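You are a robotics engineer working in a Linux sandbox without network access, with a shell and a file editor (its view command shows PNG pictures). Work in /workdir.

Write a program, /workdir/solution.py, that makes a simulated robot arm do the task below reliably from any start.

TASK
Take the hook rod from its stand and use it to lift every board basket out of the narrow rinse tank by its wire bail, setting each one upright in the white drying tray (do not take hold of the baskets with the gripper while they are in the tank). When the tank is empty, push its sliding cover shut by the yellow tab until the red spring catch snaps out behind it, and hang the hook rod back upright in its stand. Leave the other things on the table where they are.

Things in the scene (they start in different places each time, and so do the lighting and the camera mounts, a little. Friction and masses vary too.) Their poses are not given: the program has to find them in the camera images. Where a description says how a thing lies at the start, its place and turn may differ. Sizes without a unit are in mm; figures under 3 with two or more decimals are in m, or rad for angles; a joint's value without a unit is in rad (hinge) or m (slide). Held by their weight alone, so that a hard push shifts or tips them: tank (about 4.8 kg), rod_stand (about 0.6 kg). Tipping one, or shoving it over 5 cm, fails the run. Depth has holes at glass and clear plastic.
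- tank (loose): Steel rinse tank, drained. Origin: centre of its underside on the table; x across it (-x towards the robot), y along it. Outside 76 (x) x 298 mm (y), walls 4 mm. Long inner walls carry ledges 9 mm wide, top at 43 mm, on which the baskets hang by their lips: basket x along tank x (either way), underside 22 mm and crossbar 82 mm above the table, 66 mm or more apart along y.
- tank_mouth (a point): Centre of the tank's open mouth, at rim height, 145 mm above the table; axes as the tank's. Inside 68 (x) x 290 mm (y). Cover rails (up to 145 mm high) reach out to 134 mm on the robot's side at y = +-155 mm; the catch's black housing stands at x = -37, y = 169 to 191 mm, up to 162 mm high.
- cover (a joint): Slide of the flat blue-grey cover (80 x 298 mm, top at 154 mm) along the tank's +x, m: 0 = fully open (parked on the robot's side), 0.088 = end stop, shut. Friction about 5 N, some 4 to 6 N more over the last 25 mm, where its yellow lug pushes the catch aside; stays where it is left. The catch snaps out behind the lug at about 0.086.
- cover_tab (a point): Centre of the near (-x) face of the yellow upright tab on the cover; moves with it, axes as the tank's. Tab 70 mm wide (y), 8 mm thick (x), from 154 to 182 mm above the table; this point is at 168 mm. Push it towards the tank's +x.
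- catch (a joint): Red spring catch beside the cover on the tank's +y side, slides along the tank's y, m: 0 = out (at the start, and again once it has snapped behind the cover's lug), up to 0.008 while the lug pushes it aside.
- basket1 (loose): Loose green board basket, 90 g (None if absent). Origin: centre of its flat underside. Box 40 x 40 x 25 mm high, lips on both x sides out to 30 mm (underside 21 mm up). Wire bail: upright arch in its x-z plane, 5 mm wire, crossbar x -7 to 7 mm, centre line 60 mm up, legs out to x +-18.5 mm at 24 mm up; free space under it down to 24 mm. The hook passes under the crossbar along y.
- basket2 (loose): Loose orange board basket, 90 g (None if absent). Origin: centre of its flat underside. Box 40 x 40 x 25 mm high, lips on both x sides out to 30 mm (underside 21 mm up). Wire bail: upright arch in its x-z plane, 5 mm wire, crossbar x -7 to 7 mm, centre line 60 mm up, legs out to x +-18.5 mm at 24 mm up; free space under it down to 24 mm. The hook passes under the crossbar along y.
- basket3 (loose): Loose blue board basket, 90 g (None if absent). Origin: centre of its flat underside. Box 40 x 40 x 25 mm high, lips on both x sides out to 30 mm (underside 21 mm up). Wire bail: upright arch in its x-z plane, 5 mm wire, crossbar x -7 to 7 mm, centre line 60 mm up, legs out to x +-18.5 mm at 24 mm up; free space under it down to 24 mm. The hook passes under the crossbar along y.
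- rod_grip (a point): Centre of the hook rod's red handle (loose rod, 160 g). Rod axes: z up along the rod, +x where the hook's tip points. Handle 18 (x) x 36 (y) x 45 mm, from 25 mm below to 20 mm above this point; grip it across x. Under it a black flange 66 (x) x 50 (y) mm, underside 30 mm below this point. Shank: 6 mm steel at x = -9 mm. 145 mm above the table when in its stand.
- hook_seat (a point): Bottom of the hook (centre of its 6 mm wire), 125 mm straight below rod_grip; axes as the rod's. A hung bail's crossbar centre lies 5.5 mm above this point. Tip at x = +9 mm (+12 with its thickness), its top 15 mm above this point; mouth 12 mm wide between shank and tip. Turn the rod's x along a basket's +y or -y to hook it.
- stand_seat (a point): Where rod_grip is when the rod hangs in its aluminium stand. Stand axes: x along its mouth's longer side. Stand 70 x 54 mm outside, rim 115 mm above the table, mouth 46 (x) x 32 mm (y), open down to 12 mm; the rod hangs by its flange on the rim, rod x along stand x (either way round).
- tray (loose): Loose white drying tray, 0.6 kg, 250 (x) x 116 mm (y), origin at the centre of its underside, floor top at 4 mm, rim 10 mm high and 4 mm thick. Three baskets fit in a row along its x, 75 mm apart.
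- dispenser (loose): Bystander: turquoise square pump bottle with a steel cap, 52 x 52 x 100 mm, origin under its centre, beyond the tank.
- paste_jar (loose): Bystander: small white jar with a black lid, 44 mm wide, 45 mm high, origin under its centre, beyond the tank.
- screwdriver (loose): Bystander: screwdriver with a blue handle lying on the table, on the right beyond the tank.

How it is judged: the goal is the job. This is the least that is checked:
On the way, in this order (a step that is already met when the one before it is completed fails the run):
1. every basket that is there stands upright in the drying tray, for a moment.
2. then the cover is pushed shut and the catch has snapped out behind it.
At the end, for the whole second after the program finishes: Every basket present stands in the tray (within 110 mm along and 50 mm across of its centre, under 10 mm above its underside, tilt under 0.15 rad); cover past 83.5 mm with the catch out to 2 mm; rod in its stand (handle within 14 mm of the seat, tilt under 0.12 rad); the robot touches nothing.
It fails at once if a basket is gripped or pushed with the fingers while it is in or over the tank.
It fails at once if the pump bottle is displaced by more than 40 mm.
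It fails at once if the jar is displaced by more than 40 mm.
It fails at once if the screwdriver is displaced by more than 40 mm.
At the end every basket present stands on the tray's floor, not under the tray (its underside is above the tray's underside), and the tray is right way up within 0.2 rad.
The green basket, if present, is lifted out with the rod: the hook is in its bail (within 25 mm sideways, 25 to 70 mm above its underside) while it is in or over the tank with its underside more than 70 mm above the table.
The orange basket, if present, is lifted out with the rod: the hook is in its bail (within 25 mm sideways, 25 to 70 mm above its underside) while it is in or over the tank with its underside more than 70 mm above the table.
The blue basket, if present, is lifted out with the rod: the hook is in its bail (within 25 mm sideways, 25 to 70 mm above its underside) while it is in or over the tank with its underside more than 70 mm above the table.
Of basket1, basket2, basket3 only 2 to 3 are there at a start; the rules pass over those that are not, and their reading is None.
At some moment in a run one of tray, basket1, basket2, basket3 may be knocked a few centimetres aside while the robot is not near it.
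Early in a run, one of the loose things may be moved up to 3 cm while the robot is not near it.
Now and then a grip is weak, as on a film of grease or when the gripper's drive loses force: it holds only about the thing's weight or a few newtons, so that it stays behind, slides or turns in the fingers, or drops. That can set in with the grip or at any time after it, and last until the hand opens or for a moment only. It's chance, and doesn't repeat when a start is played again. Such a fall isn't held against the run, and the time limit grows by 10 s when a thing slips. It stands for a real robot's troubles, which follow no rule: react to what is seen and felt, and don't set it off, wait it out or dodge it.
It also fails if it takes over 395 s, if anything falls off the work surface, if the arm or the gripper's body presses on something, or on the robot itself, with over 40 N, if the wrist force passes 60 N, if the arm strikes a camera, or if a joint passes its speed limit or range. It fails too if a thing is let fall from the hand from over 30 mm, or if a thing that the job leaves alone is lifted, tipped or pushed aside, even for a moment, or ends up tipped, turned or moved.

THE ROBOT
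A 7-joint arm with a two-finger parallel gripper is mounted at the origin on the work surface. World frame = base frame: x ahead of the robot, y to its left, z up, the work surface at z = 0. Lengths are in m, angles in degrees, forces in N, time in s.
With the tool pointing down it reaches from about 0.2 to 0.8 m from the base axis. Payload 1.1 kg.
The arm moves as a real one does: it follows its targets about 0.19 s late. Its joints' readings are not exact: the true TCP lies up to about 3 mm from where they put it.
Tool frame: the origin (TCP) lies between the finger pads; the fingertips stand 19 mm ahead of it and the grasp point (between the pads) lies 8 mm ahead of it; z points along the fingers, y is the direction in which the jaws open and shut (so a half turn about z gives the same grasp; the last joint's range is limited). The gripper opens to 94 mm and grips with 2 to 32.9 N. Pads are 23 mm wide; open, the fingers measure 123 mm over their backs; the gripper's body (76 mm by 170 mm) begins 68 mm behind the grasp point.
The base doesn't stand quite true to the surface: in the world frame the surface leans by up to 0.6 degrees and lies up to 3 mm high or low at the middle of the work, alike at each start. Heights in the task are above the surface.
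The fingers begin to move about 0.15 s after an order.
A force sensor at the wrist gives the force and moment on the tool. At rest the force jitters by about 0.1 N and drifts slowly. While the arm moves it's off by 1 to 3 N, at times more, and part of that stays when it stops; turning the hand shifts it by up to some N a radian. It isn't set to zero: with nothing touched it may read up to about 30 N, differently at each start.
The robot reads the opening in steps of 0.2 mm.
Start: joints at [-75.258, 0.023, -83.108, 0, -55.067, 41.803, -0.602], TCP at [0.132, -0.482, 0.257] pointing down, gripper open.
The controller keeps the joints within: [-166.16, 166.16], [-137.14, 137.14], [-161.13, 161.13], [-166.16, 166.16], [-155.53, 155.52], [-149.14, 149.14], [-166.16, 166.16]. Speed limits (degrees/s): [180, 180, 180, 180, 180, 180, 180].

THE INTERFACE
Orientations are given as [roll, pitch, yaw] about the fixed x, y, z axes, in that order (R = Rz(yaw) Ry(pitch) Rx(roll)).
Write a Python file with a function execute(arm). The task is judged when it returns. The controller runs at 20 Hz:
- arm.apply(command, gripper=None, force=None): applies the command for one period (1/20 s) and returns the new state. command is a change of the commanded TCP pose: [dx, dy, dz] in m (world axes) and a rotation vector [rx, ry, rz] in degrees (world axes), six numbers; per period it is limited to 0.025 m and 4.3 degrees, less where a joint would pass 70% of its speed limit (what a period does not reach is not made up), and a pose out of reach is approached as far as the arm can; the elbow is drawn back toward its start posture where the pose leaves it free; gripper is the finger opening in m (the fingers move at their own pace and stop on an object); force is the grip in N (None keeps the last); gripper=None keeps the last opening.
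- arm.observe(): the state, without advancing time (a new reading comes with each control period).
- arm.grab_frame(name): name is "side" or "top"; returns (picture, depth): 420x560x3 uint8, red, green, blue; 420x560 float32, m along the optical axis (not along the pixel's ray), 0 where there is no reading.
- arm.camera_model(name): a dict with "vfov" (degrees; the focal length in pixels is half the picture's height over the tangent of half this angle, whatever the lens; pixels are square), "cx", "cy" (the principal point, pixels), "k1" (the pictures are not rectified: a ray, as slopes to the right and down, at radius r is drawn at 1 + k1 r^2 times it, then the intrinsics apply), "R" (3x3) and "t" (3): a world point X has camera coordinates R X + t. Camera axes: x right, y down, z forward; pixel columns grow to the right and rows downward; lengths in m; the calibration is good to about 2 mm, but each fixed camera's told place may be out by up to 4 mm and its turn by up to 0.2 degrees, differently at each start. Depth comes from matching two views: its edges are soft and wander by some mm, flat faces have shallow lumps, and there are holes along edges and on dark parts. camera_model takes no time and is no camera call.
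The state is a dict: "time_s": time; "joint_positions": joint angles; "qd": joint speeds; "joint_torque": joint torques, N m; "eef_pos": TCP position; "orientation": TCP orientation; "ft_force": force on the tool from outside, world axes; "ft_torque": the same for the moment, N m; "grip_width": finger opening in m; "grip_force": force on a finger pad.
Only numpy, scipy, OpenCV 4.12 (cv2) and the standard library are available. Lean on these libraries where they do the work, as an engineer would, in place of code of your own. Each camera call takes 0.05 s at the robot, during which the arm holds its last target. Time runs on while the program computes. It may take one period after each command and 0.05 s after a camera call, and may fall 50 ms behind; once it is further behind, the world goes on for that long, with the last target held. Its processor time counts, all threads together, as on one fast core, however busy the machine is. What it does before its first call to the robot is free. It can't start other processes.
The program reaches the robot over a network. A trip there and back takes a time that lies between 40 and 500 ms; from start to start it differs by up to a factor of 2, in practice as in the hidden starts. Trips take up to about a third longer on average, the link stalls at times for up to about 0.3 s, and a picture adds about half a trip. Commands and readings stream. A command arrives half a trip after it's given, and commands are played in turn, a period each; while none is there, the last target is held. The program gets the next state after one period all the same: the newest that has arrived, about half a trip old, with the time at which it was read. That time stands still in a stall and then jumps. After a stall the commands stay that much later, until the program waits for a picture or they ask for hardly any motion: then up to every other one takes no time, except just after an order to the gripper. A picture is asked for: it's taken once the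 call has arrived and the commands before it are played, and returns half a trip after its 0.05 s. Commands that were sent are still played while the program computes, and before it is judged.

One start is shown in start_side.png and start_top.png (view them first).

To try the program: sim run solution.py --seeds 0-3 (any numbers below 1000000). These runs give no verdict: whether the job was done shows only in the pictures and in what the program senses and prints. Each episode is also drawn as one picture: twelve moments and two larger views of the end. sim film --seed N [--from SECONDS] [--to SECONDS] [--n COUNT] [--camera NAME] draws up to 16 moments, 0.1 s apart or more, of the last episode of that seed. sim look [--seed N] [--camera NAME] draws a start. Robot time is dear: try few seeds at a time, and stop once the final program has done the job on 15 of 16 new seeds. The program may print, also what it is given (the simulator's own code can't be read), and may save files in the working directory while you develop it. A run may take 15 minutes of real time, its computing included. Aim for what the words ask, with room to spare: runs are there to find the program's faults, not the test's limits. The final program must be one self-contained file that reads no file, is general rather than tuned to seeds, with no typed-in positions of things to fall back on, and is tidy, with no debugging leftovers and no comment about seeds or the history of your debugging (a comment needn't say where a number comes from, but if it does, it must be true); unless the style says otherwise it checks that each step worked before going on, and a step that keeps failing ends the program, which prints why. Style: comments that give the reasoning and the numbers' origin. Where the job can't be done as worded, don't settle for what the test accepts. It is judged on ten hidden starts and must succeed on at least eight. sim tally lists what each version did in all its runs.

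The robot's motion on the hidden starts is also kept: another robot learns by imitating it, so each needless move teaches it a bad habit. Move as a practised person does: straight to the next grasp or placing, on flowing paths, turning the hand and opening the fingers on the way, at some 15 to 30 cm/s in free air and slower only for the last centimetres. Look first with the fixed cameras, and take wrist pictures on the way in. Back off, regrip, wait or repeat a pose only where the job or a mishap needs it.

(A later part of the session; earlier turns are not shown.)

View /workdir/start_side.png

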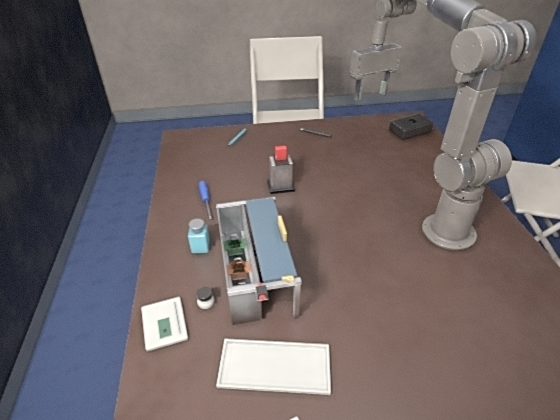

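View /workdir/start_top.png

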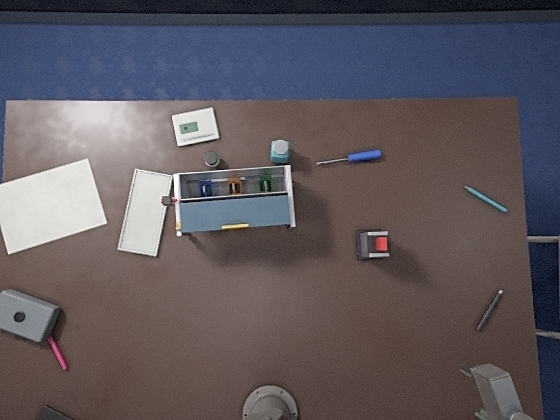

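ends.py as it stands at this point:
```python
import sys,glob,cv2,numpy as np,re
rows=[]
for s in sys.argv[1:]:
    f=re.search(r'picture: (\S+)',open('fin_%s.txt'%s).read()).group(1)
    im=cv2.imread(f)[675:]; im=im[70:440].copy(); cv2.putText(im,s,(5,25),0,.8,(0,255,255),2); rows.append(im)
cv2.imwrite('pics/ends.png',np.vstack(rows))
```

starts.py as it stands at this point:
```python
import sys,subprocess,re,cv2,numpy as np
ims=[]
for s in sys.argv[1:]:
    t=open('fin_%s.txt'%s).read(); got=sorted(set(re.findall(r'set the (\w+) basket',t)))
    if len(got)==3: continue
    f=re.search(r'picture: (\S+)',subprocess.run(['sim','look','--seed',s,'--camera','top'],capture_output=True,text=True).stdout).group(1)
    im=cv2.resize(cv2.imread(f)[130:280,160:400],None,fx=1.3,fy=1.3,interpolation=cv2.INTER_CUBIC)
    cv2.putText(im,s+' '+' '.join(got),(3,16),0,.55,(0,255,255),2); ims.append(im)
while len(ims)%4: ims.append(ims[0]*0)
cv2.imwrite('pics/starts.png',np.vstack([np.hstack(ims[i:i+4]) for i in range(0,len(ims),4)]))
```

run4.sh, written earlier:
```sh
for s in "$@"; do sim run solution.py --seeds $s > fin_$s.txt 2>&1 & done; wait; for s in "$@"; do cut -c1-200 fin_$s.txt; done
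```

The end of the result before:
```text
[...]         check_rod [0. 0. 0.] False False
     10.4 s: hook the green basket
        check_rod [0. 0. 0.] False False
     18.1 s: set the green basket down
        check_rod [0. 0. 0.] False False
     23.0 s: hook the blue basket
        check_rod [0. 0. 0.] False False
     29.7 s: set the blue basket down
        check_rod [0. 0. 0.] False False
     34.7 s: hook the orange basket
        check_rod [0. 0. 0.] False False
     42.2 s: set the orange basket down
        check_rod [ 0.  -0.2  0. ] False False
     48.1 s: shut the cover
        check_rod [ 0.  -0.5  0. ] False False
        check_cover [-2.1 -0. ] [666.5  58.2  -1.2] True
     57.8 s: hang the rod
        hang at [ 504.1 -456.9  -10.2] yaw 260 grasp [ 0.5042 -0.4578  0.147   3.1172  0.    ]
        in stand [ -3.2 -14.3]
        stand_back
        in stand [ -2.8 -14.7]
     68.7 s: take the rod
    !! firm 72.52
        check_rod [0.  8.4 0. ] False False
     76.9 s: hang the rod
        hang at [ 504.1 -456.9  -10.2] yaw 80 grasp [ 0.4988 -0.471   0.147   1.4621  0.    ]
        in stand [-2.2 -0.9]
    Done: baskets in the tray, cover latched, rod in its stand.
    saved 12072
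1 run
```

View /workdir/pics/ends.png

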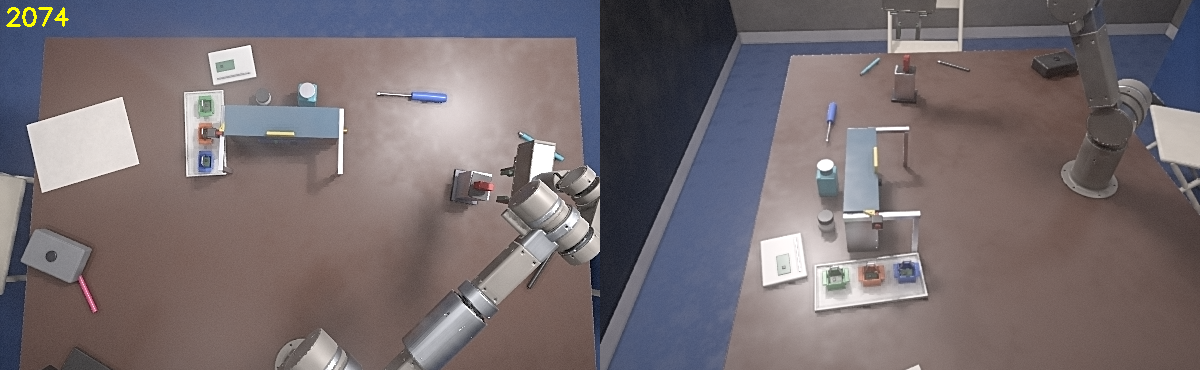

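```bash
cd /workdir; md5sum solution.py; sed -i "s/^    f=re.search(r'picture: (\\\\S+)',open('fin_%s.txt'%s).read()).group(1)/    f=re.search(r'picture: (\\\\S+)',open('fin_%s.txt'%s).read())\n    if not f: continue\n    f=f.group(1)/" ends.py; sh run4.sh 904 905 906 907 | grep -v "drawn\|1 run\|printed"; python3 ends.py 904 905 906 907
```

View /workdir/pics/ends.png

```text
656b6f3dd30f1ad76b012f61e6cac076  solution.py
seed 904: ran (58.24 s, 0.91 s of it while the program computed)
  peaks (forces smoothed over 0.04 s; joint_speed as a share of its limit): {'wrist_N': 31.98, 'joint_speed': 0.39}
      1.2 s: take the rod
     13.9 s: hook the blue basket
     22.0 s: set the blue basket down
     27.1 s: hook the orange basket
     34.9 s: set the orange basket down
     41.0 s: shut the cover
     50.5 s: hang the rod
    Done: baskets in the tray, cover latched, rod in its stand.
seed 905: ran (57.26 s, 1.29 s of it while the program computed)
  peaks (forces smoothed over 0.04 s; joint_speed as a share of its limit): {'wrist_N': 32.03, 'joint_speed': 0.44}
      1.3 s: take the rod
     11.8 s: hook the green basket
     20.4 s: set the green basket down
     25.4 s: hook the blue basket
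     33.3 s: set the blue basket down
     39.6 s: shut the cover
     49.3 s: hang the rod
    Done: baskets in the tray, cover latched, rod in its stand.
seed 906: ran (58.74 s, 1.28 s of it while the program computed)
  peaks (forces smoothed over 0.04 s; joint_speed as a share of its limit): {'wrist_N': 29.6, 'joint_speed': 0.45}
      0.7 s: take the rod
      7.9 s: hook the blue basket
     15.2 s: set the blue basket down
     19.3 s: hook the green basket
     25.9 s: set the green basket down
     30.2 s: hook the orange basket
     37.2 s: set the orange basket down
     42.5 s: shut the cover
     51.7 s: hang the rod
    Done: baskets in the tray, cover latched, rod in its stand.
seed 907: ran (66.16 s, 1.34 s of it while the program computed)
  peaks (forces smoothed over 0.04 s; joint_speed as a share of its limit): {'wrist_N': 30.87, 'joint_speed': 0.49}
      1.1 s: take the rod
     10.1 s: hook the blue basket
     18.0 s: set the blue basket down
     22.9 s: hook the orange basket
     29.7 s: set the orange basket down
     34.7 s: hook the green basket
     42.3 s: set the green basket down
     48.4 s: shut the cover
     58.1 s: hang the rod
    Done: baskets in the tray, cover latched, rod in its stand.
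```

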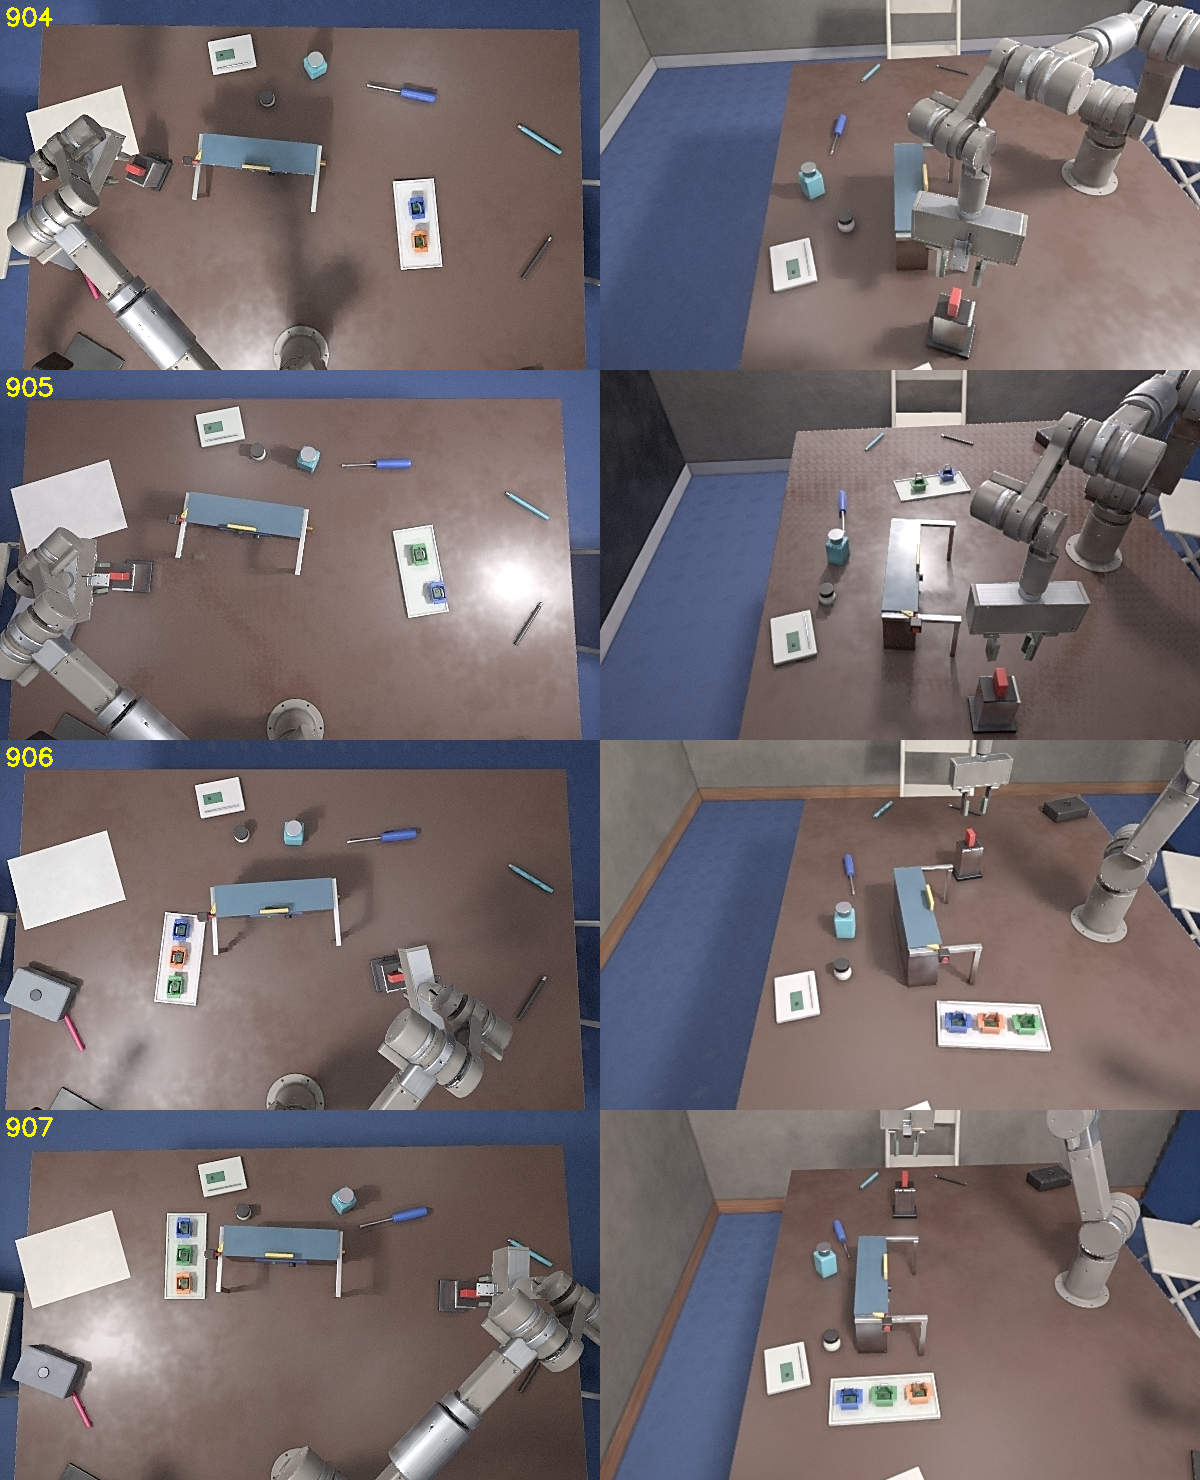

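```bash
cd /workdir; sh run4.sh 908 909 910 911 | grep -v "drawn\|1 run\|printed"; python3 ends.py 908 909 910 911
```

View /workdir/pics/ends.png

```text
seed 908: ran (62.98 s, 1.36 s of it while the program computed)
  peaks (forces smoothed over 0.04 s; joint_speed as a share of its limit): {'wrist_N': 33.7, 'joint_speed': 0.45}
      1.0 s: take the rod
      9.2 s: hook the green basket
     16.8 s: set the green basket down
     21.4 s: hook the orange basket
     28.4 s: set the orange basket down
     32.9 s: hook the blue basket
     40.3 s: set the blue basket down
     45.9 s: shut the cover
     55.4 s: hang the rod
    Done: baskets in the tray, cover latched, rod in its stand.
seed 909: ran (68.64 s, 1.38 s of it while the program computed)
  peaks (forces smoothed over 0.04 s; joint_speed as a share of its limit): {'wrist_N': 31.97, 'joint_speed': 0.44}
      1.1 s: take the rod
      9.6 s: hook the orange basket
     18.3 s: set the orange basket down
     23.5 s: hook the blue basket
     31.3 s: set the blue basket down
     36.4 s: hook the green basket
     44.9 s: set the green basket down
     51.6 s: shut the cover
     61.1 s: hang the rod
    Done: baskets in the tray, cover latched, rod in its stand.
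seed 910: ran (51.22 s, 0.86 s of it while the program computed)
  peaks (forces smoothed over 0.04 s; joint_speed as a share of its limit): {'wrist_N': 29.55, 'joint_speed': 0.47}
      0.9 s: take the rod
      9.0 s: hook the blue basket
     16.9 s: set the blue basket down
     21.7 s: hook the orange basket
     28.8 s: set the orange basket down
     34.5 s: shut the cover
     44.0 s: hang the rod
    Done: baskets in the tray, cover latched, rod in its stand.
seed 911: ran (55.16 s, 0.91 s of it while the program computed)
  peaks (forces smoothed over 0.04 s; joint_speed as a share of its limit): {'wrist_N': 32.56, 'joint_speed': 0.48}
      1.2 s: take the rod
     10.2 s: hook the orange basket
     18.7 s: set the orange basket down
     23.5 s: hook the blue basket
     31.7 s: set the blue basket down
     37.3 s: shut the cover
     47.3 s: hang the rod
    Done: baskets in the tray, cover latched, rod in its stand.
```

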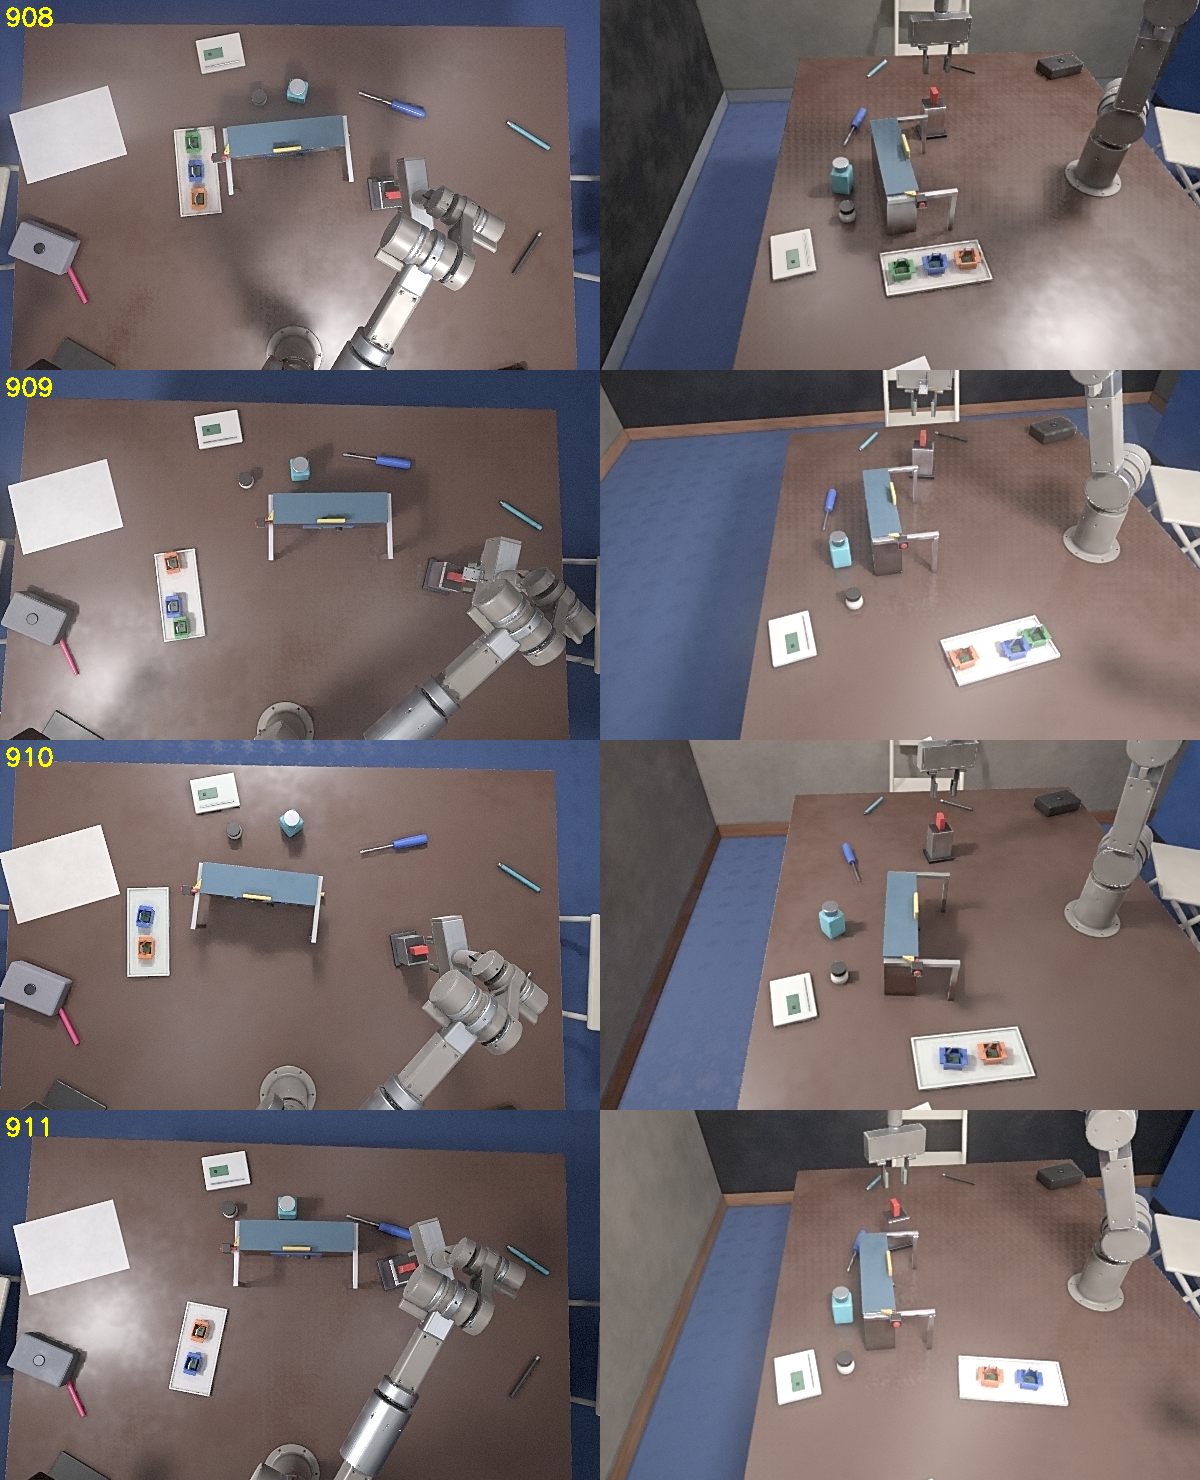

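```bash
cd /workdir; sh run4.sh 912 913 914 915 | grep -v "drawn\|1 run\|printed"; python3 ends.py 912 913 914 915
```

View /workdir/pics/ends.png

```text
seed 912: ran (51.76 s, 0.97 s of it while the program computed)
  peaks (forces smoothed over 0.04 s; joint_speed as a share of its limit): {'wrist_N': 32.0, 'joint_speed': 0.45}
      1.2 s: take the rod
      9.5 s: hook the blue basket
     17.5 s: set the blue basket down
     22.1 s: hook the orange basket
     29.5 s: set the orange basket down
     35.0 s: shut the cover
     44.3 s: hang the rod
    Done: baskets in the tray, cover latched, rod in its stand.
seed 913: ran (76.52 s, 1.75 s of it while the program computed)
  peaks (forces smoothed over 0.04 s; joint_speed as a share of its limit): {'wrist_N': 33.52, 'joint_speed': 0.46}
      0.9 s: take the rod
      8.7 s: re-seat the rod
     16.2 s: take the rod
     19.4 s: take the rod
     24.4 s: hook the green basket
     31.8 s: set the green basket down
     36.2 s: hook the orange basket
     43.1 s: set the orange basket down
     47.6 s: hook the blue basket
     54.7 s: set the blue basket down
     60.1 s: shut the cover
     69.4 s: hang the rod
    Done: baskets in the tray, cover latched, rod in its stand.
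seed 914: ran (66.16 s, 1.27 s of it while the program computed)
  peaks (forces smoothed over 0.04 s; joint_speed as a share of its limit): {'wrist_N': 31.79, 'joint_speed': 0.49}
      0.8 s: take the rod
     10.5 s: hook the orange basket
     18.0 s: set the orange basket down
     22.4 s: hook the green basket
     29.2 s: set the green basket down
     34.5 s: shut the cover
     43.7 s: hook the orange basket
     50.8 s: set the orange basket down
     58.3 s: hang the rod
    Done: baskets in the tray, cover latched, rod in its stand.
seed 915: ran (67.52 s, 1.37 s of it while the program computed)
  peaks (forces smoothed over 0.04 s; joint_speed as a share of its limit): {'wrist_N': 31.04, 'joint_speed': 0.42}
      1.2 s: take the rod
     12.0 s: hook the blue basket
     19.2 s: set the blue basket down
     24.0 s: hook the orange basket
     31.6 s: set the orange basket down
     36.4 s: hook the green basket
     44.8 s: set the green basket down
     50.6 s: shut the cover
     60.2 s: hang the rod
    Done: baskets in the tray, cover latched, rod in its stand.
```

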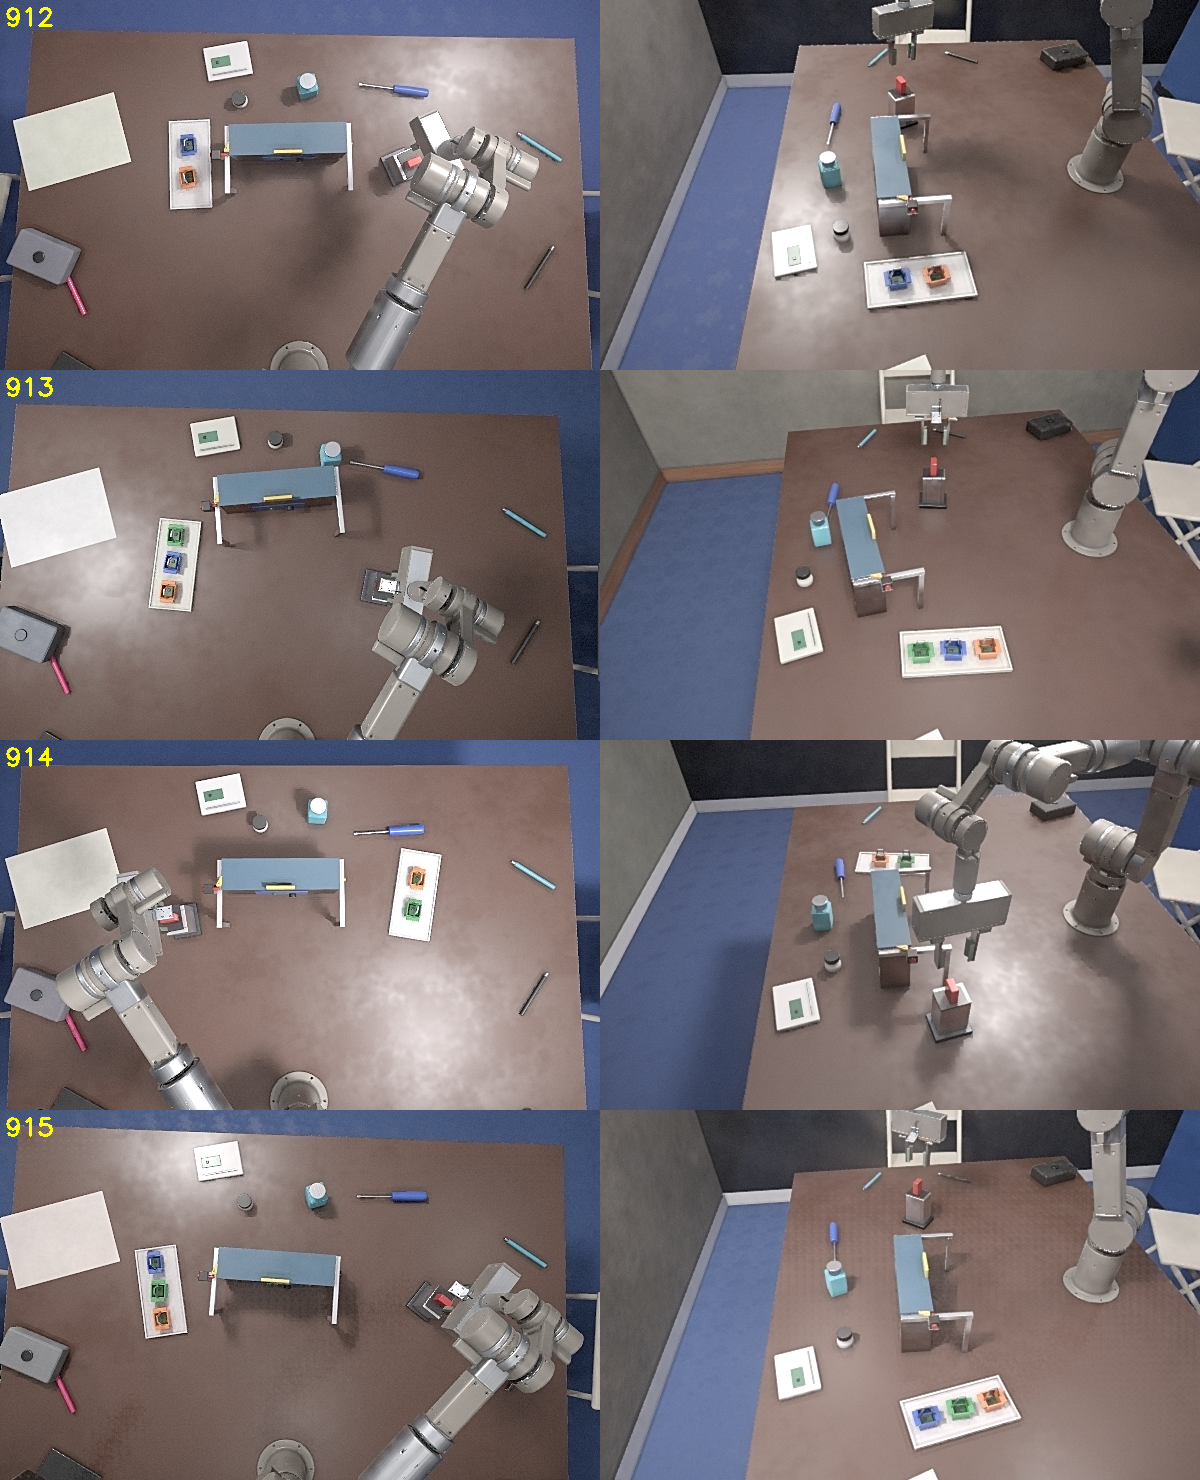

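```bash
cd /workdir; sh run4.sh 916 917 918 919 | grep -v "drawn\|1 run\|printed"; python3 ends.py 916 917 918 919; python3 starts.py $(seq 904 919); sim tally | tail -7; md5sum solution.py; sim film --seed 914 --from 33 --to 46 --n 8 --camera top
```

View /workdir/pics/ends.png

View /workdir/pics/starts.png

```text
seed 916: ran (62.11 s, 1.24 s of it while the program computed)
  peaks (forces smoothed over 0.04 s; joint_speed as a share of its limit): {'wrist_N': 30.64, 'joint_speed': 0.43}
      0.9 s: take the rod
      9.3 s: hook the green basket
     16.8 s: set the green basket down
     21.3 s: hook the orange basket
     27.9 s: set the orange basket down
     32.4 s: hook the blue basket
     39.9 s: set the blue basket down
     45.5 s: shut the cover
     54.7 s: hang the rod
    Done: baskets in the tray, cover latched, rod in its stand.
seed 917: ran (73.48 s, 1.43 s of it while the program computed)
  peaks (forces smoothed over 0.04 s; joint_speed as a share of its limit): {'wrist_N': 32.74, 'joint_speed': 0.51}
      1.4 s: take the rod
     12.2 s: hook the green basket
     20.5 s: set the green basket down
     25.8 s: hook the blue basket
     34.6 s: set the blue basket down
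     39.9 s: hook the orange basket
     49.5 s: set the orange basket down
     55.9 s: shut the cover
     65.6 s: hang the rod
    Done: baskets in the tray, cover latched, rod in its stand.
seed 918: ran (59.28 s, 1.18 s of it while the program computed)
  peaks (forces smoothed over 0.04 s; joint_speed as a share of its limit): {'wrist_N': 30.41, 'joint_speed': 0.49}
      0.9 s: take the rod
      9.0 s: hook the blue basket
     16.5 s: set the blue basket down
     20.9 s: hook the orange basket
     27.9 s: set the orange basket down
     32.3 s: hook the green basket
     40.2 s: set the green basket down
     45.4 s: shut the cover
    Stopped: the cover or its catch is not to be seen.
seed 919: ran (62.75 s, 1.3 s of it while the program computed)
  peaks (forces smoothed over 0.04 s; joint_speed as a share of its limit): {'wrist_N': 29.09, 'joint_speed': 0.47}
      1.0 s: take the rod
      9.3 s: hook the blue basket
     16.7 s: set the blue basket down
     21.2 s: hook the green basket
     28.1 s: set the green basket down
     32.7 s: hook the orange basket
     40.4 s: set the orange basket down
     45.9 s: shut the cover
     55.4 s: hang the rod
    Done: baskets in the tray, cover latched, rod in its stand.
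version 35, solution.py: 12 runs, on seeds 800-811; peak wrist force 35 N, highest fall 2 mm, largest shift of a thing to be left alone 0 mm
version 36, cap2.py: 12 runs, on seeds 808,902,2007,2018,2068,2074-2075,2095,2112,2125,2131,2145; peak wrist force 0 N, highest fall 0 mm, largest shift of a thing to be left alone 0 mm
version 37, e.py: 1 runs, on seeds 808; peak wrist force 4 N, highest fall 2 mm, largest shift of a thing to be left alone 0 mm
version 38, solution.py: 5 runs, on seeds 808,900-903; peak wrist force 33 N, highest fall 3 mm, largest shift of a thing to be left alone 0 mm
version 39, e.py: 4 runs, on seeds 902,2018,2074,2131; peak wrist force 61 N, highest fall 2 mm, largest shift of a thing to be left alone 0 mm
version 40, e.py: 1 runs, on seeds 2074; peak wrist force 31 N, highest fall 2 mm, largest shift of a thing to be left alone 0 mm
version 41, solution.py as it stands: 16 runs, on seeds 904-919; peak wrist force 34 N, highest fall 2 mm, largest shift of a thing to be left alone 0 mm
656b6f3dd30f1ad76b012f61e6cac076  solution.py
picture: /workdir/pics/part_17_914.png
```

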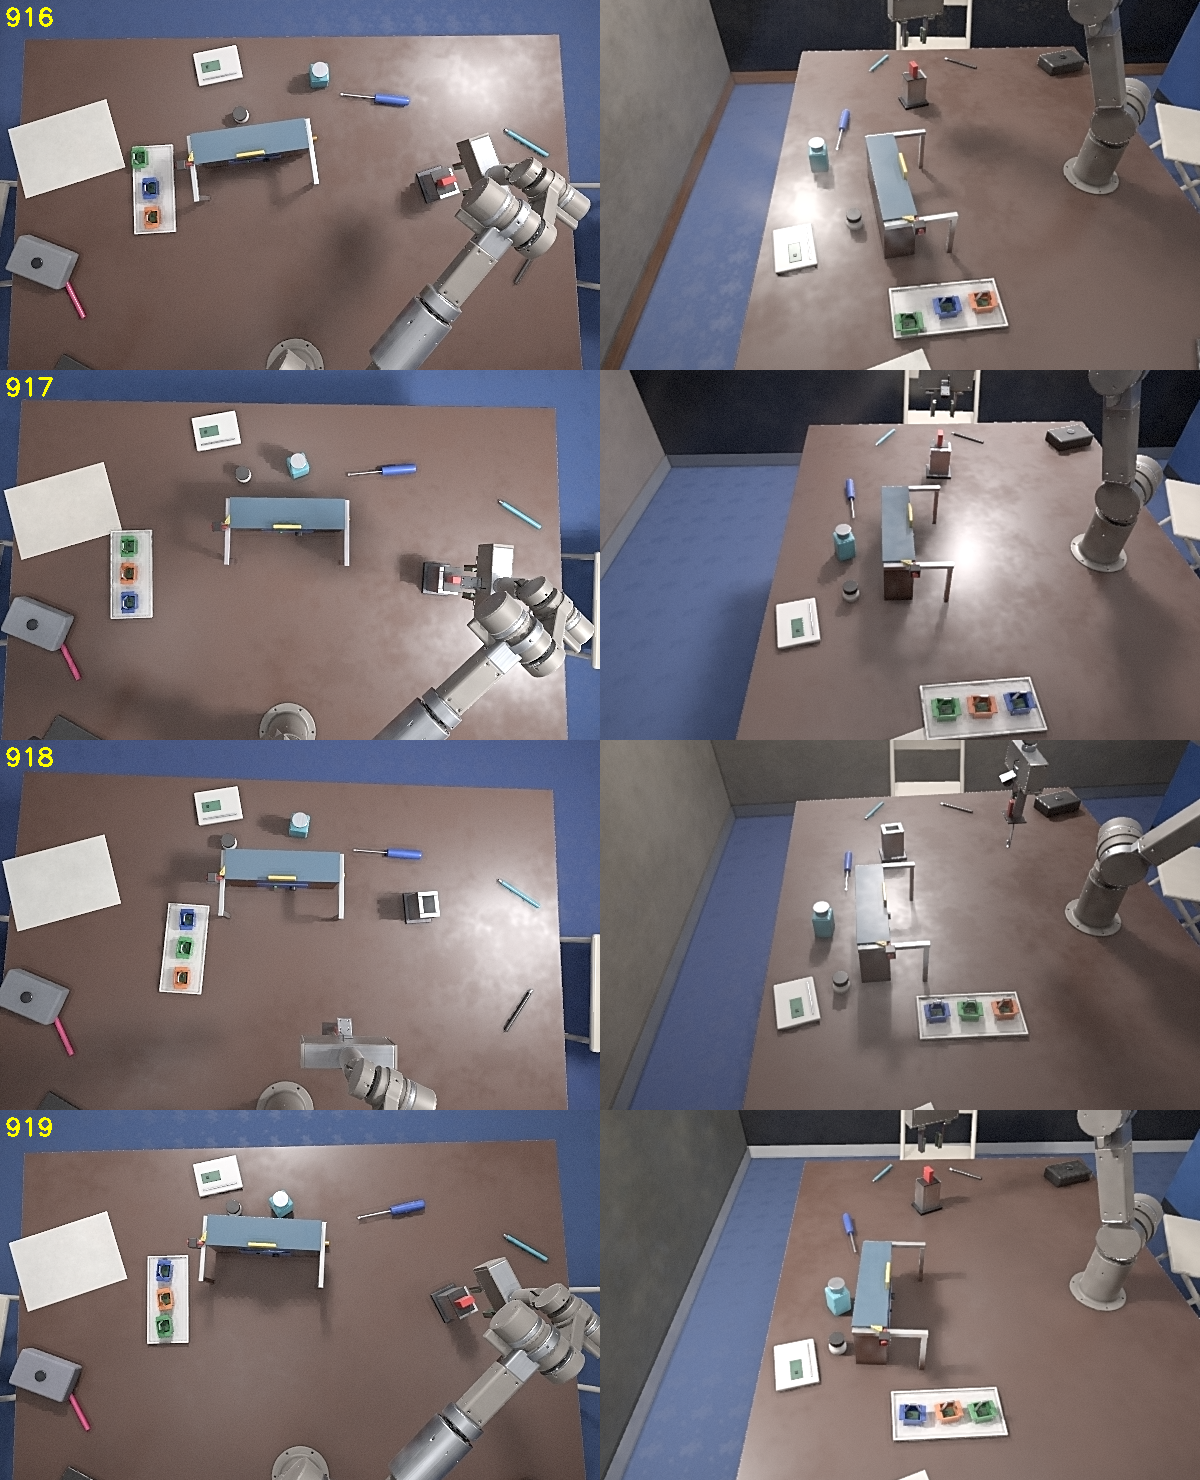

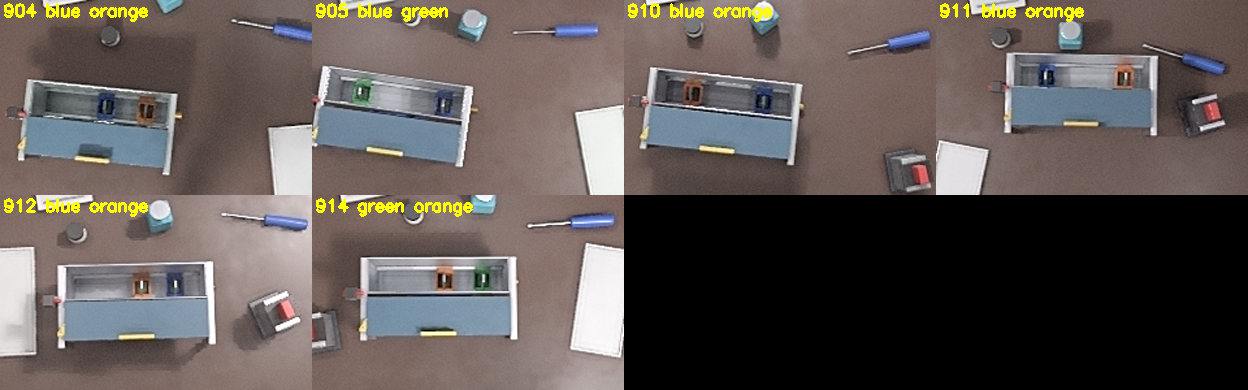

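View /workdir/pics/part_17_914.png

```bash
cd /workdir; f=$(sim look --seed 918 --camera side | awk '{print $2}'); python3 - <<E
import cv2,numpy as np
im=cv2.imread('$f'); c=im[170:320,220:370]
b,g,r=cv2.split(c.astype(np.float32)); v=np.maximum(np.maximum(r,g),b)
red=(r-g-np.maximum(g-b,0)-.1*r)*np.maximum(160/(v+40),1)
print('reddest',red.max(),'median',np.median(red))
cv2.imwrite('pics/k.png',cv2.resize(np.hstack([c,np.dstack([np.clip(red*8,0,255).astype(np.uint8)]*3)]),None,fx=4,fy=4,interpolation=0))
E
grep -n "seed\|debug\|pickle\|open(" solution.py; python3 -m pyflakes solution.py 2>/dev/null; wc -l solution.py
```

View /workdir/pics/k.png

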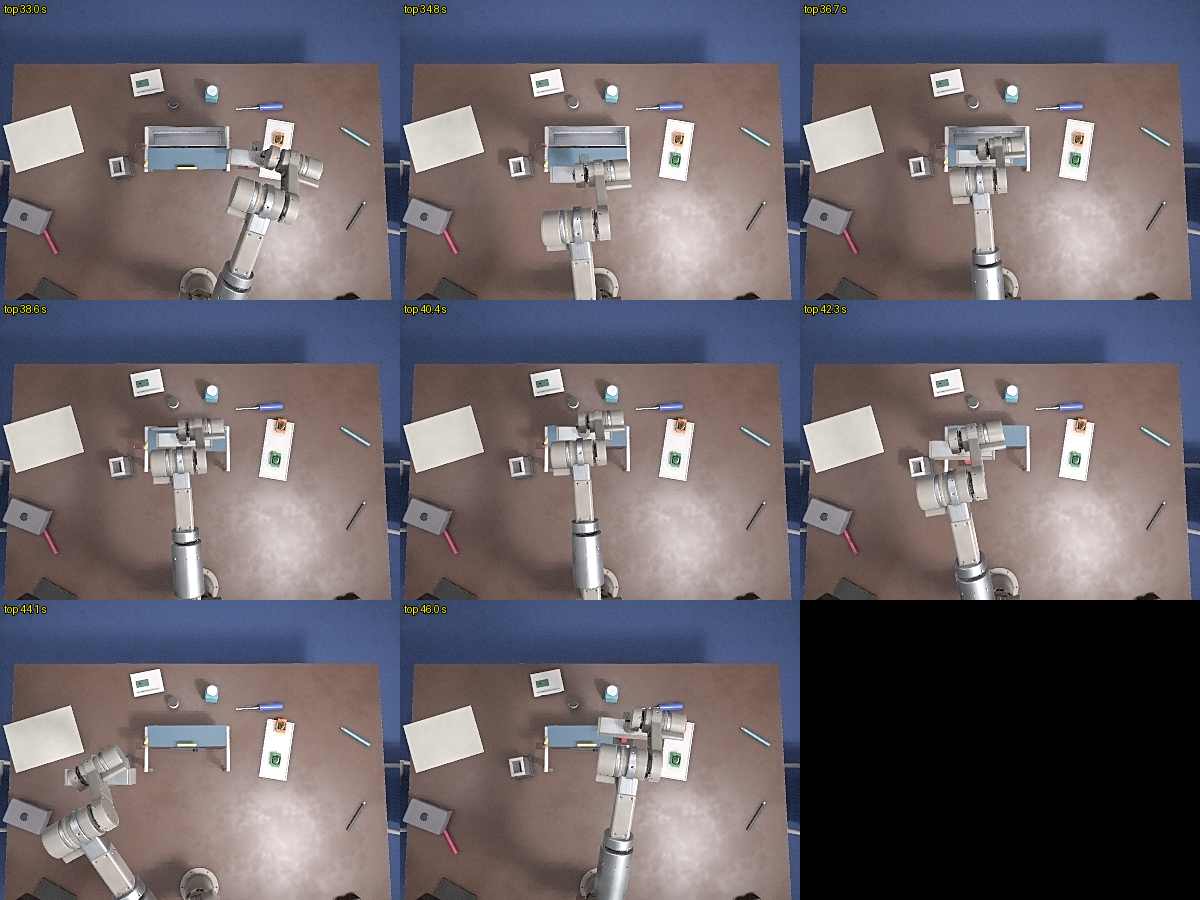

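```text
reddest 7.4862385 median -7.2
1184 solution.py
```

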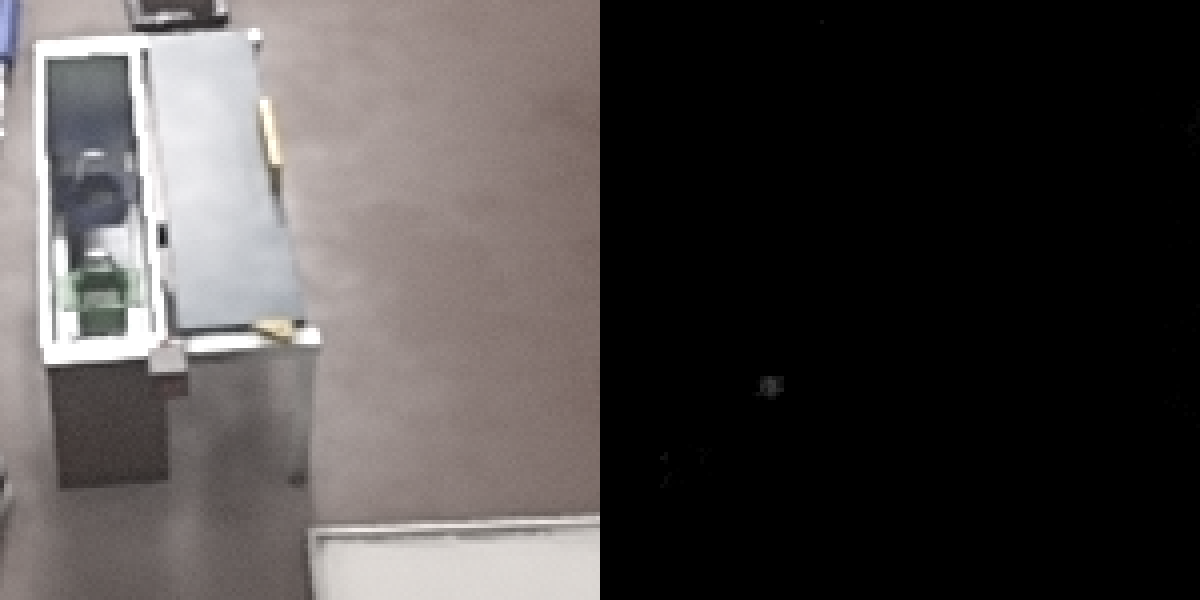

